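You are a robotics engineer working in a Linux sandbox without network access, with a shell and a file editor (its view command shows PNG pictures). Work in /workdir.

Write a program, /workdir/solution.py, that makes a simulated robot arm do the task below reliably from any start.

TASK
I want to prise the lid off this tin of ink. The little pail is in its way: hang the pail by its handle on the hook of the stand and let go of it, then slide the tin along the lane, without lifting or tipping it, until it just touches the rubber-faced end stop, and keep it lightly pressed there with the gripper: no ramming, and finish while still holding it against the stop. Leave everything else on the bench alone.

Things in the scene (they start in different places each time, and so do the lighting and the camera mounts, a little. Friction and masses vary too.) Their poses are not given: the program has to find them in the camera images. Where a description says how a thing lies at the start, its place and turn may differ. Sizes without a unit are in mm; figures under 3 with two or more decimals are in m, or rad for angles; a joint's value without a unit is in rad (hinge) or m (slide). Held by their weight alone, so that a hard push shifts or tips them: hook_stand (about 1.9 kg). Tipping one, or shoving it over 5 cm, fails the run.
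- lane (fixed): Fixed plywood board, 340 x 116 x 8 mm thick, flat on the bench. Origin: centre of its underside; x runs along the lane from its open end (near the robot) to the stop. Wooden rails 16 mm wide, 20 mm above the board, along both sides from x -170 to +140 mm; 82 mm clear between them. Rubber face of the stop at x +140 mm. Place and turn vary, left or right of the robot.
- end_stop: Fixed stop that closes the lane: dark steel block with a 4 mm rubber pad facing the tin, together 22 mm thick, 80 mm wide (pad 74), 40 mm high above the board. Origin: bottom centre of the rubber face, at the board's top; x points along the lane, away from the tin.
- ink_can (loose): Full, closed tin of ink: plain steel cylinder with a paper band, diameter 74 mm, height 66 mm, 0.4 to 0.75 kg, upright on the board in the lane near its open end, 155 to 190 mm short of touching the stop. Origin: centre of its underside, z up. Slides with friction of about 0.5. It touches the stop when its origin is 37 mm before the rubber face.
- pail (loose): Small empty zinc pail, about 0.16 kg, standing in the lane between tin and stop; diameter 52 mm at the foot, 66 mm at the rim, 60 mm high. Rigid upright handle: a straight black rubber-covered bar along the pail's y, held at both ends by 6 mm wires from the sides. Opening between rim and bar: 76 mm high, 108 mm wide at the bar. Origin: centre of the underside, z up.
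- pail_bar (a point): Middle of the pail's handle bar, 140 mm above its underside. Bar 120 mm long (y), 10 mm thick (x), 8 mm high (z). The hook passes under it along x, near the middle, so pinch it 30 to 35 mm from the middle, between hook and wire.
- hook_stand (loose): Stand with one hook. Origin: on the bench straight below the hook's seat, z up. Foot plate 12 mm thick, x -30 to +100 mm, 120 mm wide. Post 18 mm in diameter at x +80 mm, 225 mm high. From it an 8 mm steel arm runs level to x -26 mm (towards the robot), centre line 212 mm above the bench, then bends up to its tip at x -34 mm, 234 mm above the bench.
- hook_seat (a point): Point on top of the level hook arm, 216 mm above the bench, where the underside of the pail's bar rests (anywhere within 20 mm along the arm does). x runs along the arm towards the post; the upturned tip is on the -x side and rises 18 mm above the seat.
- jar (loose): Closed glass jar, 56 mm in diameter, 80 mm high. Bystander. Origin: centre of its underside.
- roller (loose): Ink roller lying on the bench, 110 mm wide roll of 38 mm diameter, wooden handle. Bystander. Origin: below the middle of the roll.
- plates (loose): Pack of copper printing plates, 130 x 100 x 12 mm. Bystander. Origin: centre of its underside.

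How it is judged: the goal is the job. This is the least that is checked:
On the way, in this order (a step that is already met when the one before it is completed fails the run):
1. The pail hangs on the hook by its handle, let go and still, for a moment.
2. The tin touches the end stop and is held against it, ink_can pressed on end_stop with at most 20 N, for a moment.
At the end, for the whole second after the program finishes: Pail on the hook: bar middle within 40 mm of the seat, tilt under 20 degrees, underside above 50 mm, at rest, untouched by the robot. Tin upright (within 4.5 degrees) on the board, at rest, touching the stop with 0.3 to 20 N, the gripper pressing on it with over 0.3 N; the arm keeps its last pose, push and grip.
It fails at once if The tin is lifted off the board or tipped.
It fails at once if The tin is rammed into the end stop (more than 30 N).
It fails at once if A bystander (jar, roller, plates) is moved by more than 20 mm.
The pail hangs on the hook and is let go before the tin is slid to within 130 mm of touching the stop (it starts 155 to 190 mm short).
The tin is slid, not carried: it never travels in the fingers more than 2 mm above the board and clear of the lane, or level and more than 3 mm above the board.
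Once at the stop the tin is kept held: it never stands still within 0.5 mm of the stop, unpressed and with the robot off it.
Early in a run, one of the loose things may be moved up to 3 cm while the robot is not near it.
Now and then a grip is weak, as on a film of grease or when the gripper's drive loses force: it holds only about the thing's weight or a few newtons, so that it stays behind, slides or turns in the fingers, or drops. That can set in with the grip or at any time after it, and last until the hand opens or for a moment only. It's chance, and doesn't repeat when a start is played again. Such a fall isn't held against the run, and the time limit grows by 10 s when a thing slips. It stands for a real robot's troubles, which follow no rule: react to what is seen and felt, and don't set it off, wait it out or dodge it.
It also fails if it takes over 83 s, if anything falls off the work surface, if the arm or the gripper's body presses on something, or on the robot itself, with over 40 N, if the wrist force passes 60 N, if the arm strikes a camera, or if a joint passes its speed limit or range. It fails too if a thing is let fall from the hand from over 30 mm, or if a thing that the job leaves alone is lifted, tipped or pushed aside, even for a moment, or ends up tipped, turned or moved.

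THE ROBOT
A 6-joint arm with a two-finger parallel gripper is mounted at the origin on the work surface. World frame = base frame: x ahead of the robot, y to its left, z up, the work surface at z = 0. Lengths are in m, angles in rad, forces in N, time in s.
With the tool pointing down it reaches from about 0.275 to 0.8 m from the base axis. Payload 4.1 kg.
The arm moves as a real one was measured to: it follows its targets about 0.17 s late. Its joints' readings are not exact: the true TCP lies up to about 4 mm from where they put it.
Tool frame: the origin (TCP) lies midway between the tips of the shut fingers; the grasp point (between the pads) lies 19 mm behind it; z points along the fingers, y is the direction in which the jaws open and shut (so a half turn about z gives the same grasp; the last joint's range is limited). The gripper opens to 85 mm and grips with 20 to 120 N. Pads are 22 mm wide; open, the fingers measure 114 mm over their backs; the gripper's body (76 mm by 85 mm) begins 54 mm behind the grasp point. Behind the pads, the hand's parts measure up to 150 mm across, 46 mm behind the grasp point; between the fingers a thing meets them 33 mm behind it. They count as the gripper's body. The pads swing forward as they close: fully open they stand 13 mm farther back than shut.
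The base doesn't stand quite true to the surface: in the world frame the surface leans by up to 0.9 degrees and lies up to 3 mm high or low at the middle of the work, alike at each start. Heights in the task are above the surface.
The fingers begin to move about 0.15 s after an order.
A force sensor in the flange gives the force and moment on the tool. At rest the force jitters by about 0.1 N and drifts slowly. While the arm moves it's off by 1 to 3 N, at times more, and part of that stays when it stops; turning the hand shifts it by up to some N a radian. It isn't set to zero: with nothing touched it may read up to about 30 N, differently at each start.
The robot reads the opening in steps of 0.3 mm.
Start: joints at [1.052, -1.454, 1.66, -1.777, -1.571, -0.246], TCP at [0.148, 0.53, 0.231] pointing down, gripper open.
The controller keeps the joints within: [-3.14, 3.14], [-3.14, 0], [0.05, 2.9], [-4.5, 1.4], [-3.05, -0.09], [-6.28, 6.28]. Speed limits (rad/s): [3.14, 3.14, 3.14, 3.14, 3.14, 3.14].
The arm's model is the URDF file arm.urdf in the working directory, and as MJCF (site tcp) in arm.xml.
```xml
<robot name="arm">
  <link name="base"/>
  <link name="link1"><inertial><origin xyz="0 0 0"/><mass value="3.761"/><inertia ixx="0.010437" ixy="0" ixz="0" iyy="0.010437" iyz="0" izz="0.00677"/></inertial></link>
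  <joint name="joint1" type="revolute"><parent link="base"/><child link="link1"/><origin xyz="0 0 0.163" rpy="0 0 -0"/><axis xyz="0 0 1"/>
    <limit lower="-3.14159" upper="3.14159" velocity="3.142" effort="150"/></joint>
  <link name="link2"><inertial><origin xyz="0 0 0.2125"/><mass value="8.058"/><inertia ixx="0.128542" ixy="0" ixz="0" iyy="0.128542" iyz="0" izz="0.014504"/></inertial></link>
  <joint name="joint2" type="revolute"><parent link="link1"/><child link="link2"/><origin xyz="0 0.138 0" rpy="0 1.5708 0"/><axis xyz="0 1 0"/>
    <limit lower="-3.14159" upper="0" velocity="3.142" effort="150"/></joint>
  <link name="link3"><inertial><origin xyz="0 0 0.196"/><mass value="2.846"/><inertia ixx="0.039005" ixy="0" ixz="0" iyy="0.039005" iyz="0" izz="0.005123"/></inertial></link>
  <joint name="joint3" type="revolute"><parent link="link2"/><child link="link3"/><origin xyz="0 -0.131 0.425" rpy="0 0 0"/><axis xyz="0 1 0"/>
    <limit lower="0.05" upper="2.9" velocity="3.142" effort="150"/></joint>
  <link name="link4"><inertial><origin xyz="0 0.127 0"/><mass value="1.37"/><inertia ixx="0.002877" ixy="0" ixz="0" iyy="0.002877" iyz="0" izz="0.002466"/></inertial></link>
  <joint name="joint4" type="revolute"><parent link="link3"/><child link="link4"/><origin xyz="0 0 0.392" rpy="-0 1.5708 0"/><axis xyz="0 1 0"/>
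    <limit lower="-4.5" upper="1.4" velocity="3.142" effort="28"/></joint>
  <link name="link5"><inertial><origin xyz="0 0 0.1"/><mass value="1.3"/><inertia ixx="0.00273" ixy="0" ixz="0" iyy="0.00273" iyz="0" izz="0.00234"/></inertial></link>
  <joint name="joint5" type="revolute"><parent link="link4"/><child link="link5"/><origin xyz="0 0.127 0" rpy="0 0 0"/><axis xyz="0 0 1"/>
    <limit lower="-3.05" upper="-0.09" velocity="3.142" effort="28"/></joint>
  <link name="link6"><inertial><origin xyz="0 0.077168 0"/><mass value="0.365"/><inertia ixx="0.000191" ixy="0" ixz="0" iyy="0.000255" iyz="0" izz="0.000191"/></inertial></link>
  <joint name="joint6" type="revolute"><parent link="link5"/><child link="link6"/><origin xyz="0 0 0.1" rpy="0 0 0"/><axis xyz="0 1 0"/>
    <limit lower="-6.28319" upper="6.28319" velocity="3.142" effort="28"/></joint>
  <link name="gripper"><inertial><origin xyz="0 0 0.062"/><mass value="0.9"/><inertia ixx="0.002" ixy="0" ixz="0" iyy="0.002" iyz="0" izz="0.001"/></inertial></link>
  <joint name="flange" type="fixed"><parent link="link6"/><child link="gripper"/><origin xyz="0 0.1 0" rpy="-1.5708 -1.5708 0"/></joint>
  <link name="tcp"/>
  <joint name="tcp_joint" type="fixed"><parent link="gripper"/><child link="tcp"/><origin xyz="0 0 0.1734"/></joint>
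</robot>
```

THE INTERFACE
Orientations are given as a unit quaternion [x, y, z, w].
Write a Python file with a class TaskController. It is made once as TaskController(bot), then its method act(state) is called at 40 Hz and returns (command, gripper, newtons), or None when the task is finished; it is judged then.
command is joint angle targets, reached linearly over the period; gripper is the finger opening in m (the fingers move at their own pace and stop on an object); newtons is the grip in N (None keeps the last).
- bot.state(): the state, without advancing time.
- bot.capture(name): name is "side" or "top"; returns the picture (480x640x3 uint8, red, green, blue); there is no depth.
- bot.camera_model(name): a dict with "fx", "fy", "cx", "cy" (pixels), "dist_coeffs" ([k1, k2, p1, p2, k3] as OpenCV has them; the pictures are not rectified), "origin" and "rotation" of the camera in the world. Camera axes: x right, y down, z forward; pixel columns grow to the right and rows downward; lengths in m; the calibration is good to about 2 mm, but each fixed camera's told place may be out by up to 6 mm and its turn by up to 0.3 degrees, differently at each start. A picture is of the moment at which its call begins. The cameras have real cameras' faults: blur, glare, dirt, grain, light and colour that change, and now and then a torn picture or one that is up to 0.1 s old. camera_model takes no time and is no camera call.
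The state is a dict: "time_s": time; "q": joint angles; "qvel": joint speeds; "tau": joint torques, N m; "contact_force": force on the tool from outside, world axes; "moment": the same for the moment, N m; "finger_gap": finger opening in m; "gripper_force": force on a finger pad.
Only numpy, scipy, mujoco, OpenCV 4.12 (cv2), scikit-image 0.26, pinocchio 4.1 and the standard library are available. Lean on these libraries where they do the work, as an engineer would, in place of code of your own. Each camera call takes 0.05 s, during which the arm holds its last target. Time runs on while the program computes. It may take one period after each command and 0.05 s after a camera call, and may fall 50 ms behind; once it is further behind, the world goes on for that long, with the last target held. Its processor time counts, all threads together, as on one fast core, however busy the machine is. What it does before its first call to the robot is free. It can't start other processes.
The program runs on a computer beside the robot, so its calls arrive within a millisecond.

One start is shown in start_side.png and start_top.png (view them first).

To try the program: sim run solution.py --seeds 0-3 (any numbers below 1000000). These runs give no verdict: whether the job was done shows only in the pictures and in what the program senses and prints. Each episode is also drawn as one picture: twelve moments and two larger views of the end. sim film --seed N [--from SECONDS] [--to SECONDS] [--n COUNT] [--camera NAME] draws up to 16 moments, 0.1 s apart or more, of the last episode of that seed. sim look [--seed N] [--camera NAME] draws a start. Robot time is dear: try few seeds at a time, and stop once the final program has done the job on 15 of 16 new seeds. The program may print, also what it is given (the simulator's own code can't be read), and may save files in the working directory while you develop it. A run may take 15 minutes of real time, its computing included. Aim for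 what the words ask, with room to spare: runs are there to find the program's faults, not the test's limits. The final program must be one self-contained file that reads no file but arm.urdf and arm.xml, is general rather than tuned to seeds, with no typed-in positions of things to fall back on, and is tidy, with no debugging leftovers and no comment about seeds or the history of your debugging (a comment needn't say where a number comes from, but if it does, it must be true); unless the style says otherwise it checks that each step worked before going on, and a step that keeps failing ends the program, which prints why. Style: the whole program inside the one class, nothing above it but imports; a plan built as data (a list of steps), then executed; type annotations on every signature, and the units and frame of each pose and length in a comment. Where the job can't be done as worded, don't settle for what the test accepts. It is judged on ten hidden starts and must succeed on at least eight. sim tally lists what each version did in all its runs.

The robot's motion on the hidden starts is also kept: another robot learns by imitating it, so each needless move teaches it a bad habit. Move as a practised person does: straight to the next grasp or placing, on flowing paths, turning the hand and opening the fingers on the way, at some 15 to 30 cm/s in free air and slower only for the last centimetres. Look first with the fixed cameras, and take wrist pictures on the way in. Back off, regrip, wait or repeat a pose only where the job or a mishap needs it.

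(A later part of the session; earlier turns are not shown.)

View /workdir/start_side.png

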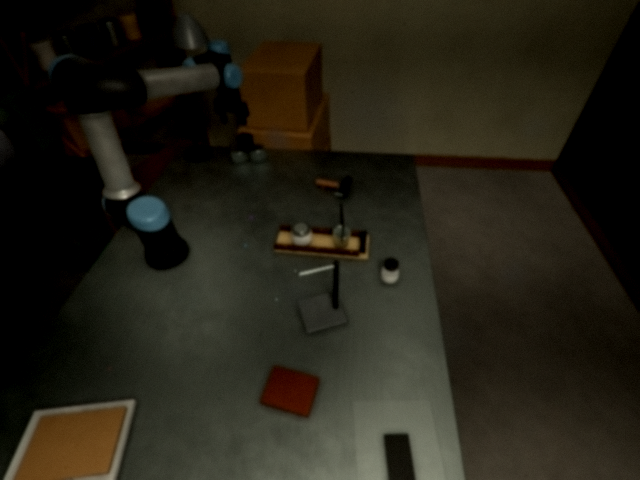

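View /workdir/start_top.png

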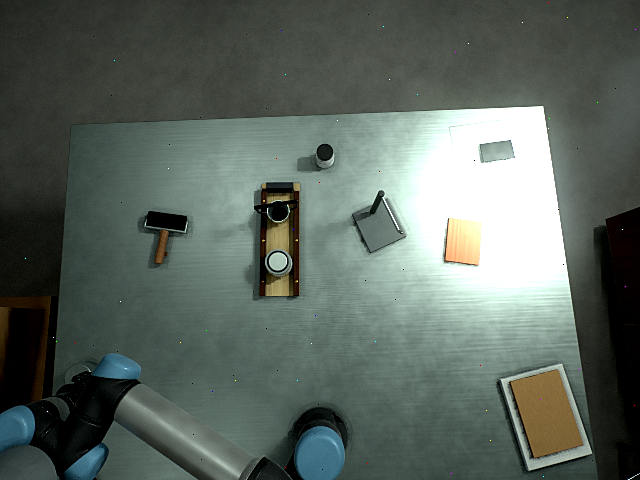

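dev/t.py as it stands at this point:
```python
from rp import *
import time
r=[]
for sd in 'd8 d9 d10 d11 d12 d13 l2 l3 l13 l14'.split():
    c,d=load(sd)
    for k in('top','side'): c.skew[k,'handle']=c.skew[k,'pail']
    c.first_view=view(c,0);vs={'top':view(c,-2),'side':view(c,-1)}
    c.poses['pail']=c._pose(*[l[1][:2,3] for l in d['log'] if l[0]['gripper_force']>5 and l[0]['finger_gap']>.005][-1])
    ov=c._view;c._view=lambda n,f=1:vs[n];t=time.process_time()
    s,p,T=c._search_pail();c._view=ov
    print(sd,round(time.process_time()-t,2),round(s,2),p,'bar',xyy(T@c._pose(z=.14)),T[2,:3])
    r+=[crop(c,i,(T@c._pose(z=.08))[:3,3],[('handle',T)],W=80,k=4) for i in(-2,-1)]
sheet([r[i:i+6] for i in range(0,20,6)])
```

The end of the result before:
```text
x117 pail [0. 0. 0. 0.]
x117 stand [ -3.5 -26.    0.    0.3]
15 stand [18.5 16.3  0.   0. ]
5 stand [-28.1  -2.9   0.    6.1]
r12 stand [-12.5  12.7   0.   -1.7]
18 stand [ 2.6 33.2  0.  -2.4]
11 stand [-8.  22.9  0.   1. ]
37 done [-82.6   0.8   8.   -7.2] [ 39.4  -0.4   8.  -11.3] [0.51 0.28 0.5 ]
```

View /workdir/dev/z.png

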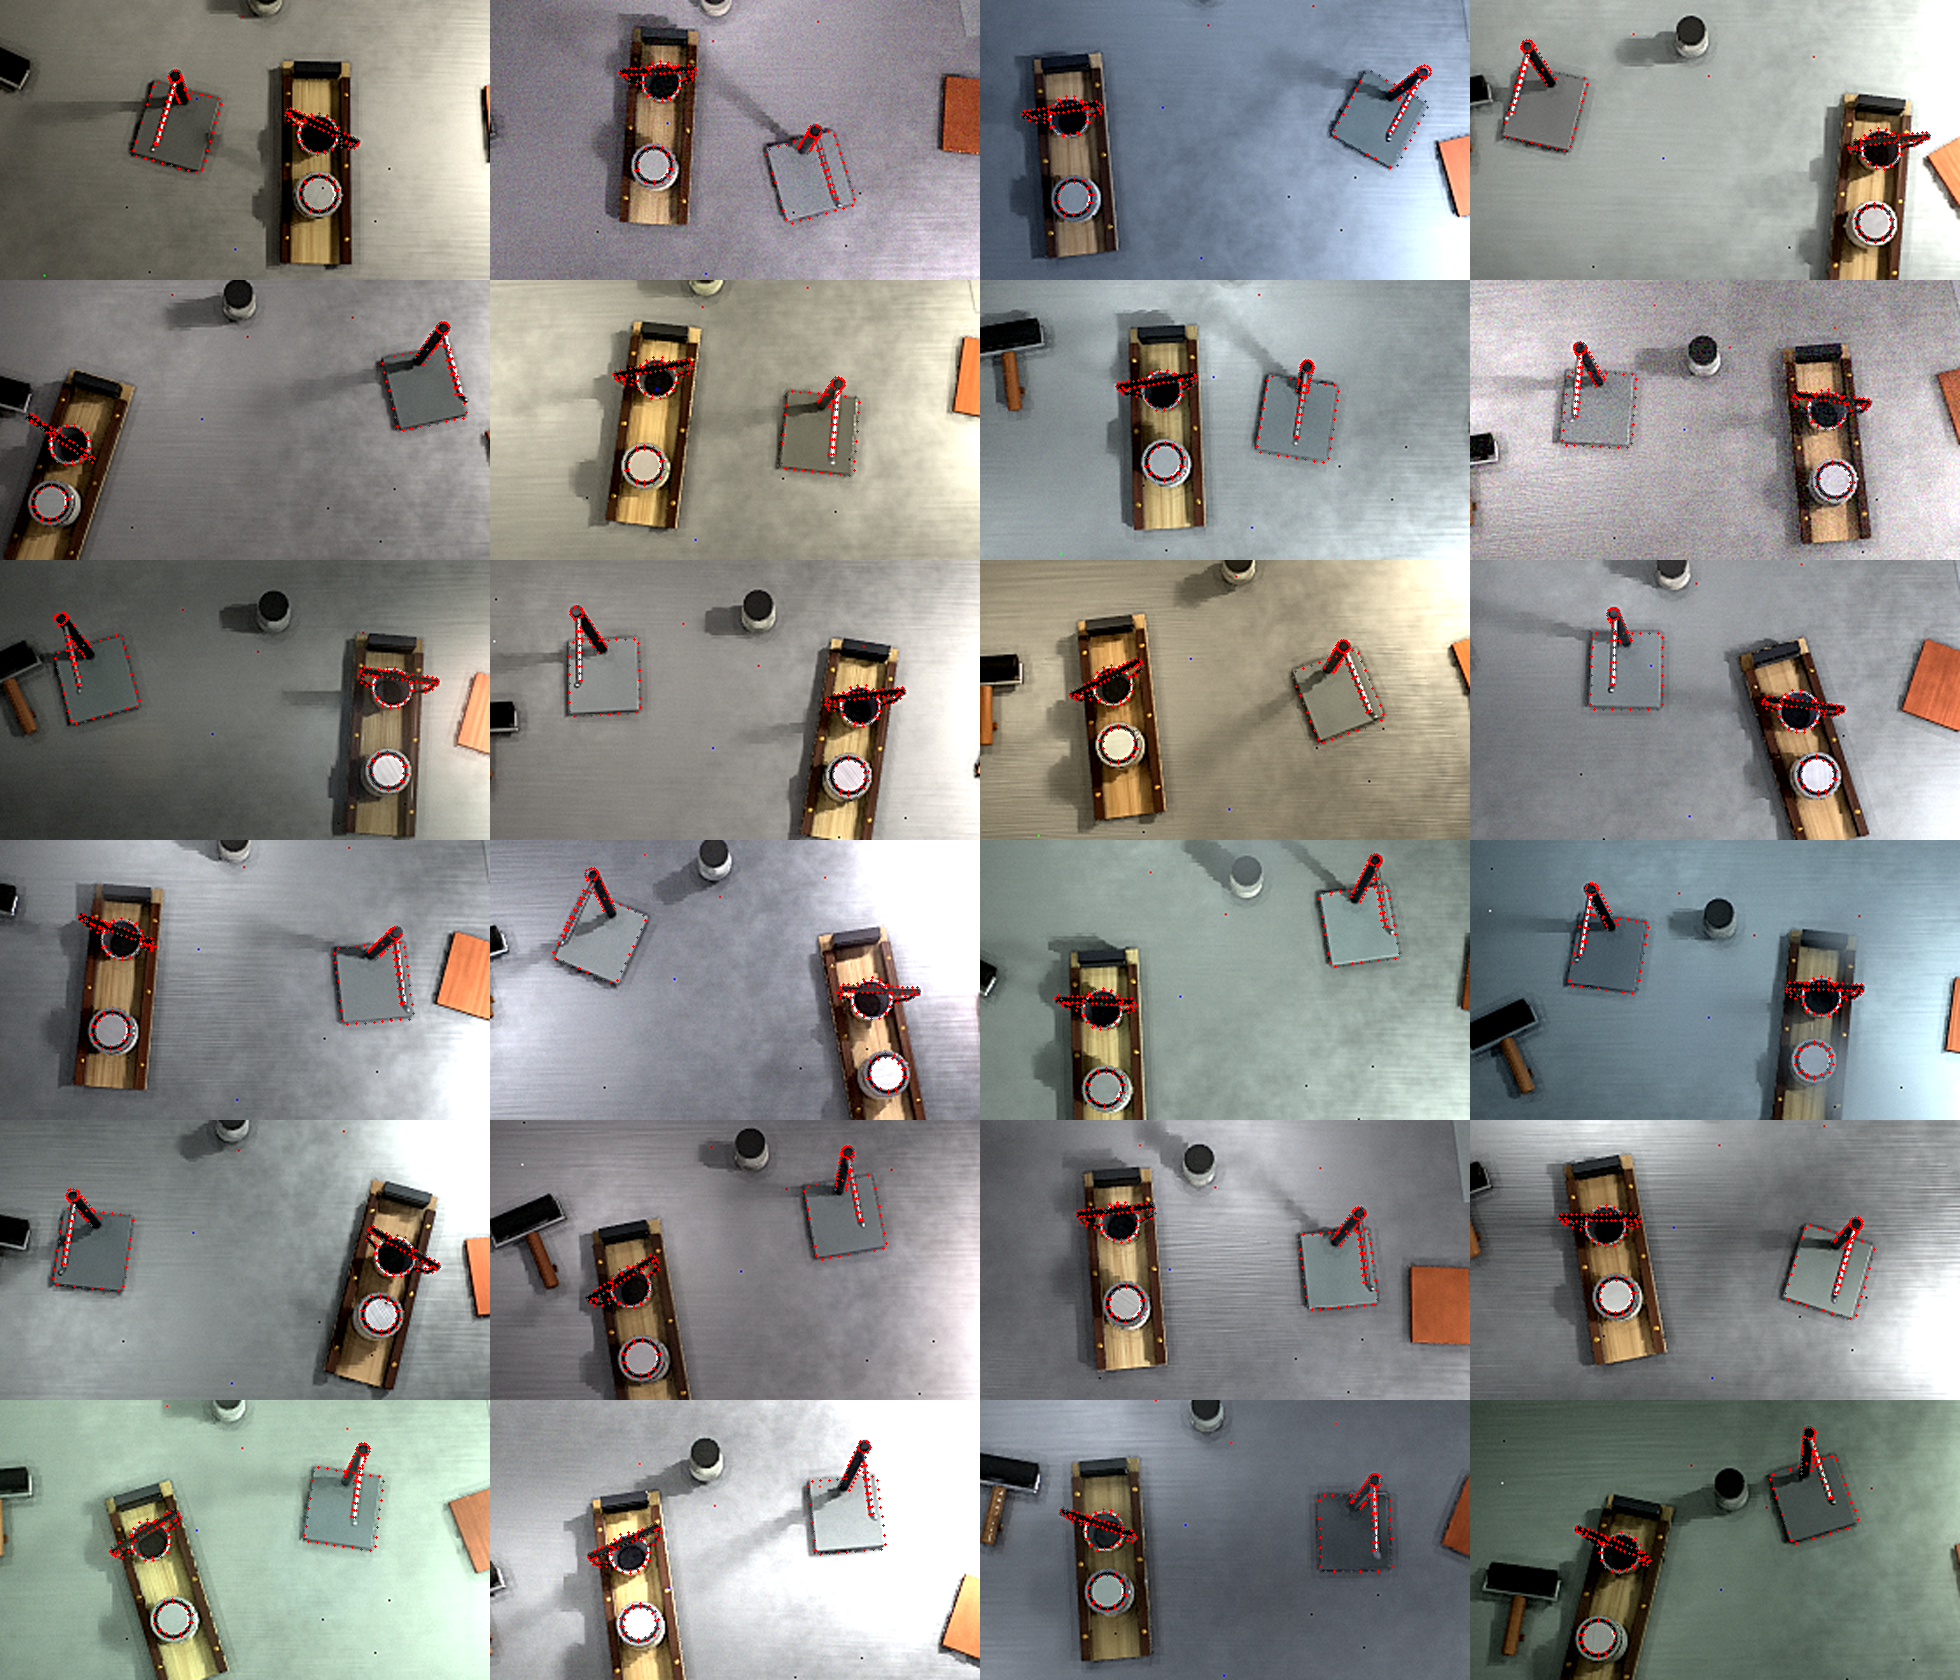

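```bash
cd /workdir; for r in 117 200-203 204-207 208-211 212-215; do sim run solution.py --seeds $r; done > dev/final.txt; grep -vE ": done|printed|drawn|^[14] run" dev/final.txt; awk '/reach tin/{a=$1} /check pail/{printf "%.1f ",$1-a}' dev/final.txt; echo; sim tally | tail -2
python - <<'E'
import cv2,glob,numpy as np
r=[]
for s in range(200,216):
    im=cv2.imread(glob.glob(f'pics/film_*_{s}.png')[0]);a=cv2.resize(im[805:975,150:430],None,fx=1.7,fy=1.7,interpolation=cv2.INTER_CUBIC);b=cv2.resize(im[830:1000,780:1060],None,fx=1.7,fy=1.7,interpolation=cv2.INTER_CUBIC)
    cv2.putText(a,str(s),(5,20),0,.7,(0,0,255),2);r.append(np.hstack([a,b]))
for k in(0,1): cv2.imwrite(f'dev/end{k}.png',np.vstack([np.hstack(r[i:i+2]) for i in range(8*k,8*k+8,2)]))
E
```

View /workdir/dev/end0.png

View /workdir/dev/end1.png

```text
seed 117: ran (19.14 s, 0.14 s of it while the program computed)
  peaks (forces smoothed over 0.04 s; joint_speed as a share of its limit): {'wrist_N': 10.25, 'joint_speed': 0.24}
    Finished, pressing the tin on the stop with 6.2 N.
seed 200: ran (18.82 s, 0.22 s of it while the program computed)
  peaks (forces smoothed over 0.04 s; joint_speed as a share of its limit): {'wrist_N': 10.26, 'joint_speed': 0.3}
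    Finished, pressing the tin on the stop with 5.8 N.
seed 201: ran (18.84 s, 0.22 s of it while the program computed)
  peaks (forces smoothed over 0.04 s; joint_speed as a share of its limit): {'wrist_N': 9.33, 'joint_speed': 0.49}
    Finished, pressing the tin on the stop with 6.3 N.
seed 202: ran (18.19 s, 0.19 s of it while the program computed)
  peaks (forces smoothed over 0.04 s; joint_speed as a share of its limit): {'wrist_N': 12.42, 'joint_speed': 0.55}
    Finished, pressing the tin on the stop with 6.0 N.
seed 203: ran (23.89 s, 0.17 s of it while the program computed)
  peaks (forces smoothed over 0.04 s; joint_speed as a share of its limit): {'wrist_N': 12.88, 'joint_speed': 0.32}
      4.8 s  carry pail: the pail slipped out of the fingers
      7.8 s  find pail: standing
    Finished, pressing the tin on the stop with 6.1 N.
seed 204: ran (18.83 s, 0.21 s of it while the program computed)
  peaks (forces smoothed over 0.04 s; joint_speed as a share of its limit): {'wrist_N': 11.79, 'joint_speed': 0.2}
    Finished, pressing the tin on the stop with 6.0 N.
seed 205: ran (16.98 s, 0.21 s of it while the program computed)
  peaks (forces smoothed over 0.04 s; joint_speed as a share of its limit): {'wrist_N': 8.67, 'joint_speed': 0.58}
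    Finished, pressing the tin on the stop with 6.1 N.
seed 206: ran (17.19 s, 0.19 s of it while the program computed)
  peaks (forces smoothed over 0.04 s; joint_speed as a share of its limit): {'wrist_N': 12.14, 'joint_speed': 0.31}
    Finished, pressing the tin on the stop with 6.2 N.
seed 207: ran (18.14 s, 0.19 s of it while the program computed)
  peaks (forces smoothed over 0.04 s; joint_speed as a share of its limit): {'wrist_N': 9.52, 'joint_speed': 0.33}
    Finished, pressing the tin on the stop with 6.2 N.
seed 208: ran (19.08 s, 0.18 s of it while the program computed)
  peaks (forces smoothed over 0.04 s; joint_speed as a share of its limit): {'wrist_N': 11.38, 'joint_speed': 0.54}
    Finished, pressing the tin on the stop with 6.0 N.
seed 209: ran (18.44 s, 0.24 s of it while the program computed)
  peaks (forces smoothed over 0.04 s; joint_speed as a share of its limit): {'wrist_N': 12.12, 'joint_speed': 0.55}
    Finished, pressing the tin on the stop with 6.1 N.
seed 210: ran (17.97 s, 0.19 s of it while the program computed)
  peaks (forces smoothed over 0.04 s; joint_speed as a share of its limit): {'wrist_N': 9.21, 'joint_speed': 0.34}
    Finished, pressing the tin on the stop with 6.1 N.
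seed 211: ran (18.19 s, 0.22 s of it while the program computed)
  peaks (forces smoothed over 0.04 s; joint_speed as a share of its limit): {'wrist_N': 13.2, 'joint_speed': 0.33}
    Finished, pressing the tin on the stop with 6.5 N.
seed 212: ran (18.59 s, 0.19 s of it while the program computed)
  peaks (forces smoothed over 0.04 s; joint_speed as a share of its limit): {'wrist_N': 11.46, 'joint_speed': 0.3}
    Finished, pressing the tin on the stop with 6.2 N.
seed 213: ran (18.77 s, 0.17 s of it while the program computed)
  peaks (forces smoothed over 0.04 s; joint_speed as a share of its limit): {'wrist_N': 12.1, 'joint_speed': 0.25}
    Finished, pressing the tin on the stop with 6.2 N.
seed 214: ran (17.66 s, 0.18 s of it while the program computed)
  peaks (forces smoothed over 0.04 s; joint_speed as a share of its limit): {'wrist_N': 13.47, 'joint_speed': 0.42}
    Finished, pressing the tin on the stop with 6.3 N.
seed 215: ran (18.45 s, 0.17 s of it while the program computed)
  peaks (forces smoothed over 0.04 s; joint_speed as a share of its limit): {'wrist_N': 10.48, 'joint_speed': 0.51}
    Finished, pressing the tin on the stop with 6.3 N.
0.0 0.0 0.0 0.0 0.0 0.0 0.0 0.0 0.4 0.0 0.0 0.0 0.0 0.0 0.0 0.0 0.0 
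version 16, dev/logged.py: 1 runs, on seeds 117; peak wrist force 50 N, highest fall 0 mm, largest shift of a thing to be left alone 0 mm
version 17, solution.py as it stands: 17 runs, on seeds 117,200-215; peak wrist force 14 N, highest fall 0 mm, largest shift of a thing to be left alone 0 mm
```

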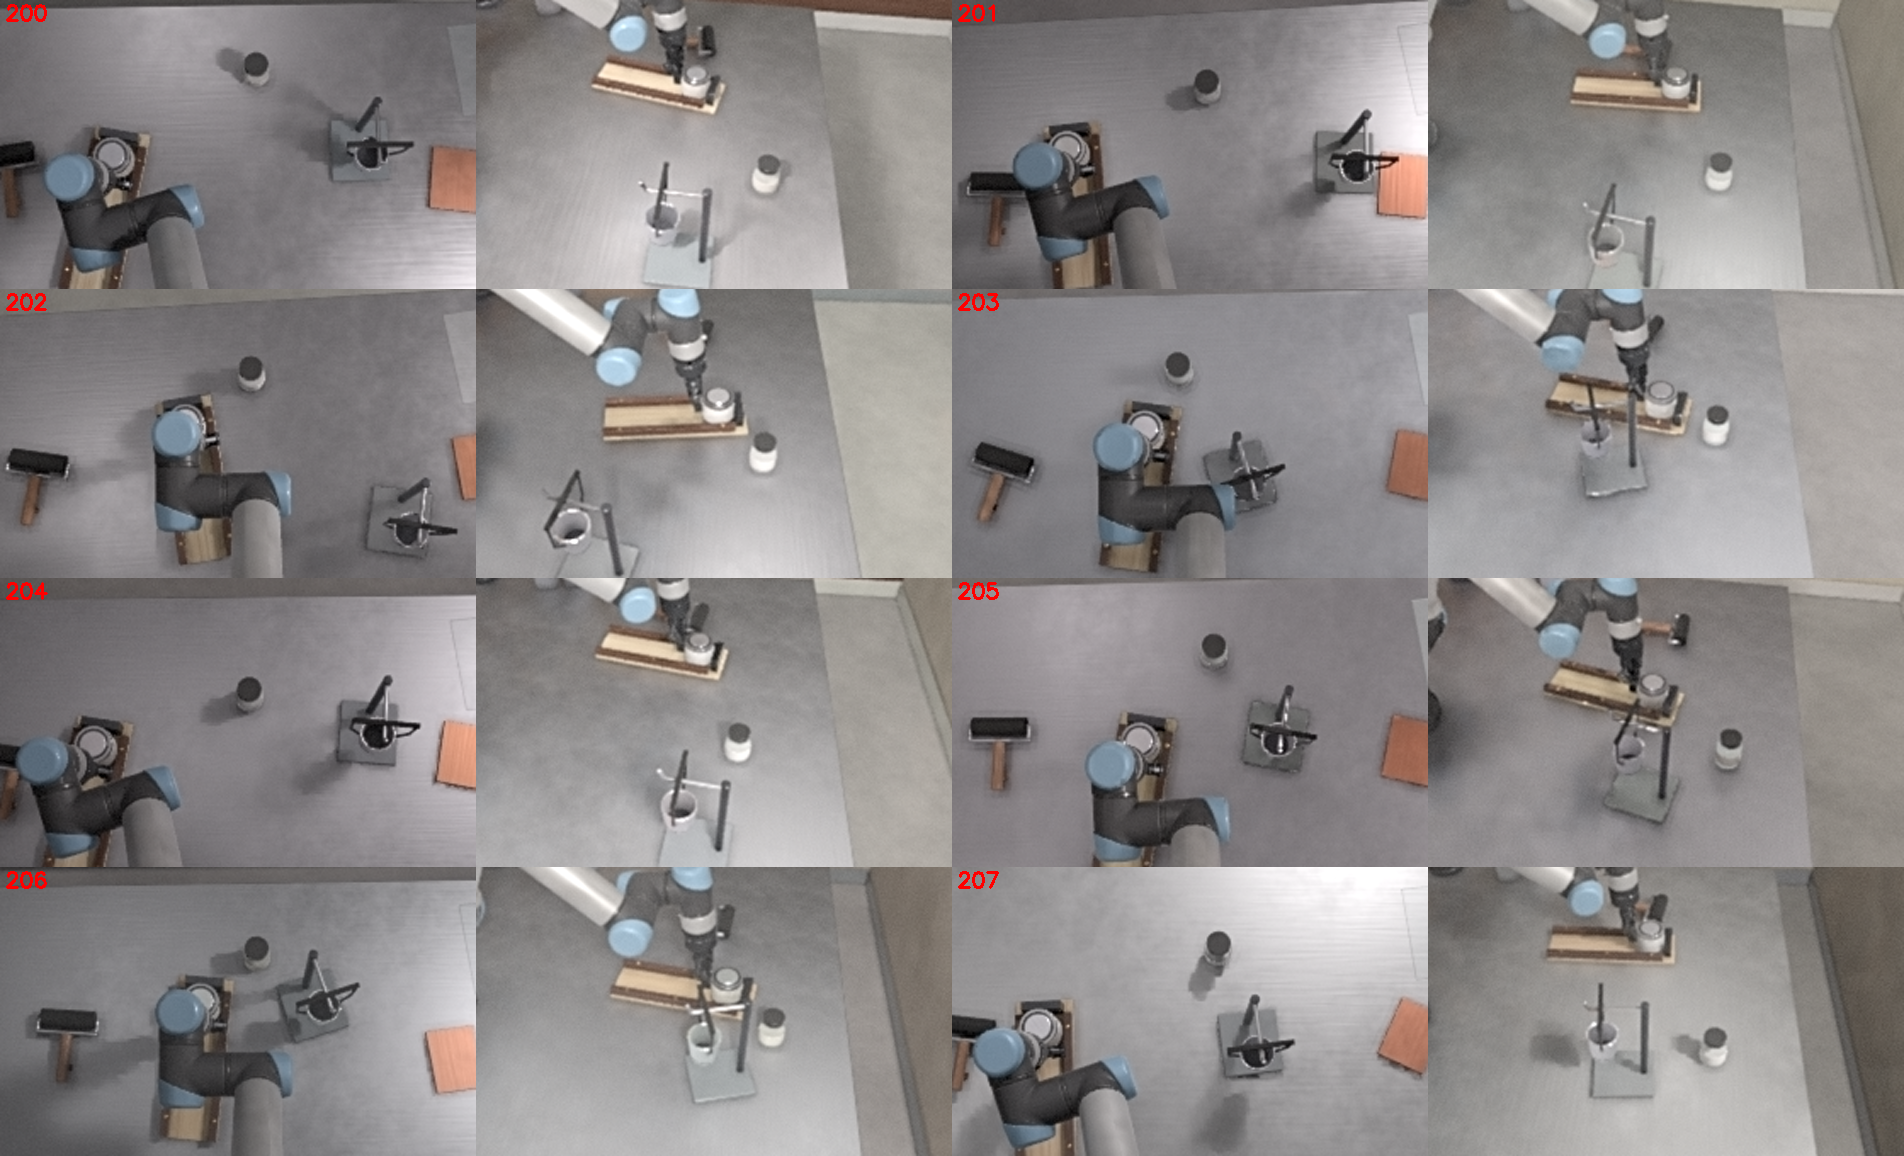

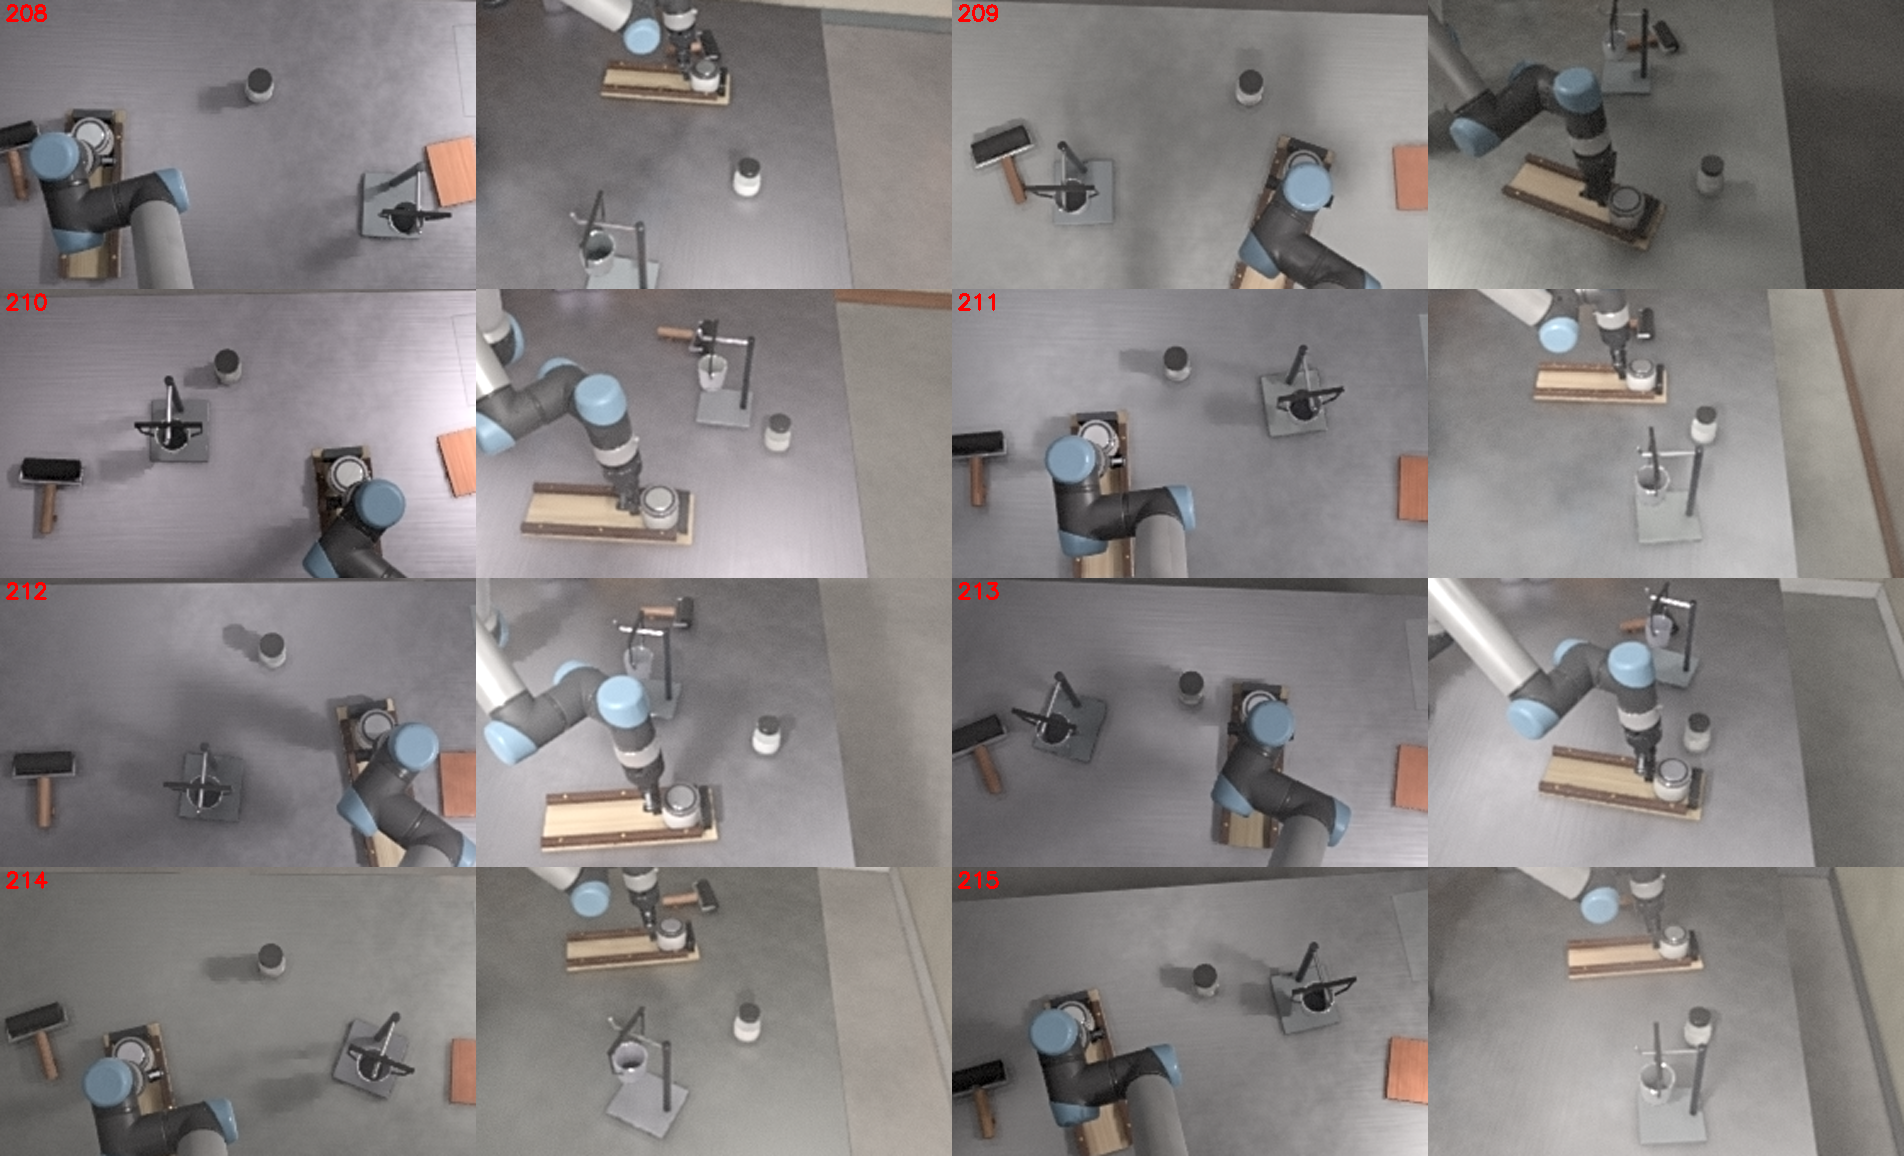

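```bash
cd /workdir; sed -i "s/c.first_view=view(c,0)/c.first_views={'top':view(c,0),'side':view(c,3)}/" dev/t.py; OMP_NUM_THREADS=1 python dev/t.py; grep -n "first_view\b" solution.py; sim tally | tail -1
```

```text
d8 2.62 0.44 fallen bar [ 383.3  263.3   14.  -179.6] [-0.94  0.29  0.2 ]
d9 2.42 0.48 fallen bar [470.5 163.6  42.9  -9.7] [ 0.99 -0.05  0.13]
d10 2.33 0.53 fallen bar [ 522.7 -186.8   30.3  173.6] [-0.88 -0.46  0.1 ]
d11 2.73 0.35 hanging bar [433.  -62.9 220.  -22.1] [0. 0. 1.]
d12 2.69 0.46 fallen bar [ 279.1  285.    39.  -126.8] [0.77 0.63 0.09]
d13 2.4 0.52 fallen bar [273.9 176.7  36.9  59.7] [-0.73 -0.67  0.13]
l2 2.13 0.39 fallen bar [412.7 151.3  29.2  72.1] [ 0.83 -0.53  0.15]
l3 2.16 0.43 standing bar [ 525.8 -168.7  144.   -12.5] [0. 0. 1.]
l13 2.13 0.54 fallen bar [ 477.8 -211.3  103.   -20.6] [0.58 0.67 0.45]
l14 2.16 0.48 fallen bar [ 469.7  117.    37.4 -151.1] [0.78 0.62 0.04]
version 17, solution.py as it stands: 17 runs, on seeds 117,200-215; peak wrist force 14 N, highest fall 0 mm, largest shift of a thing to be left alone 0 mm
```

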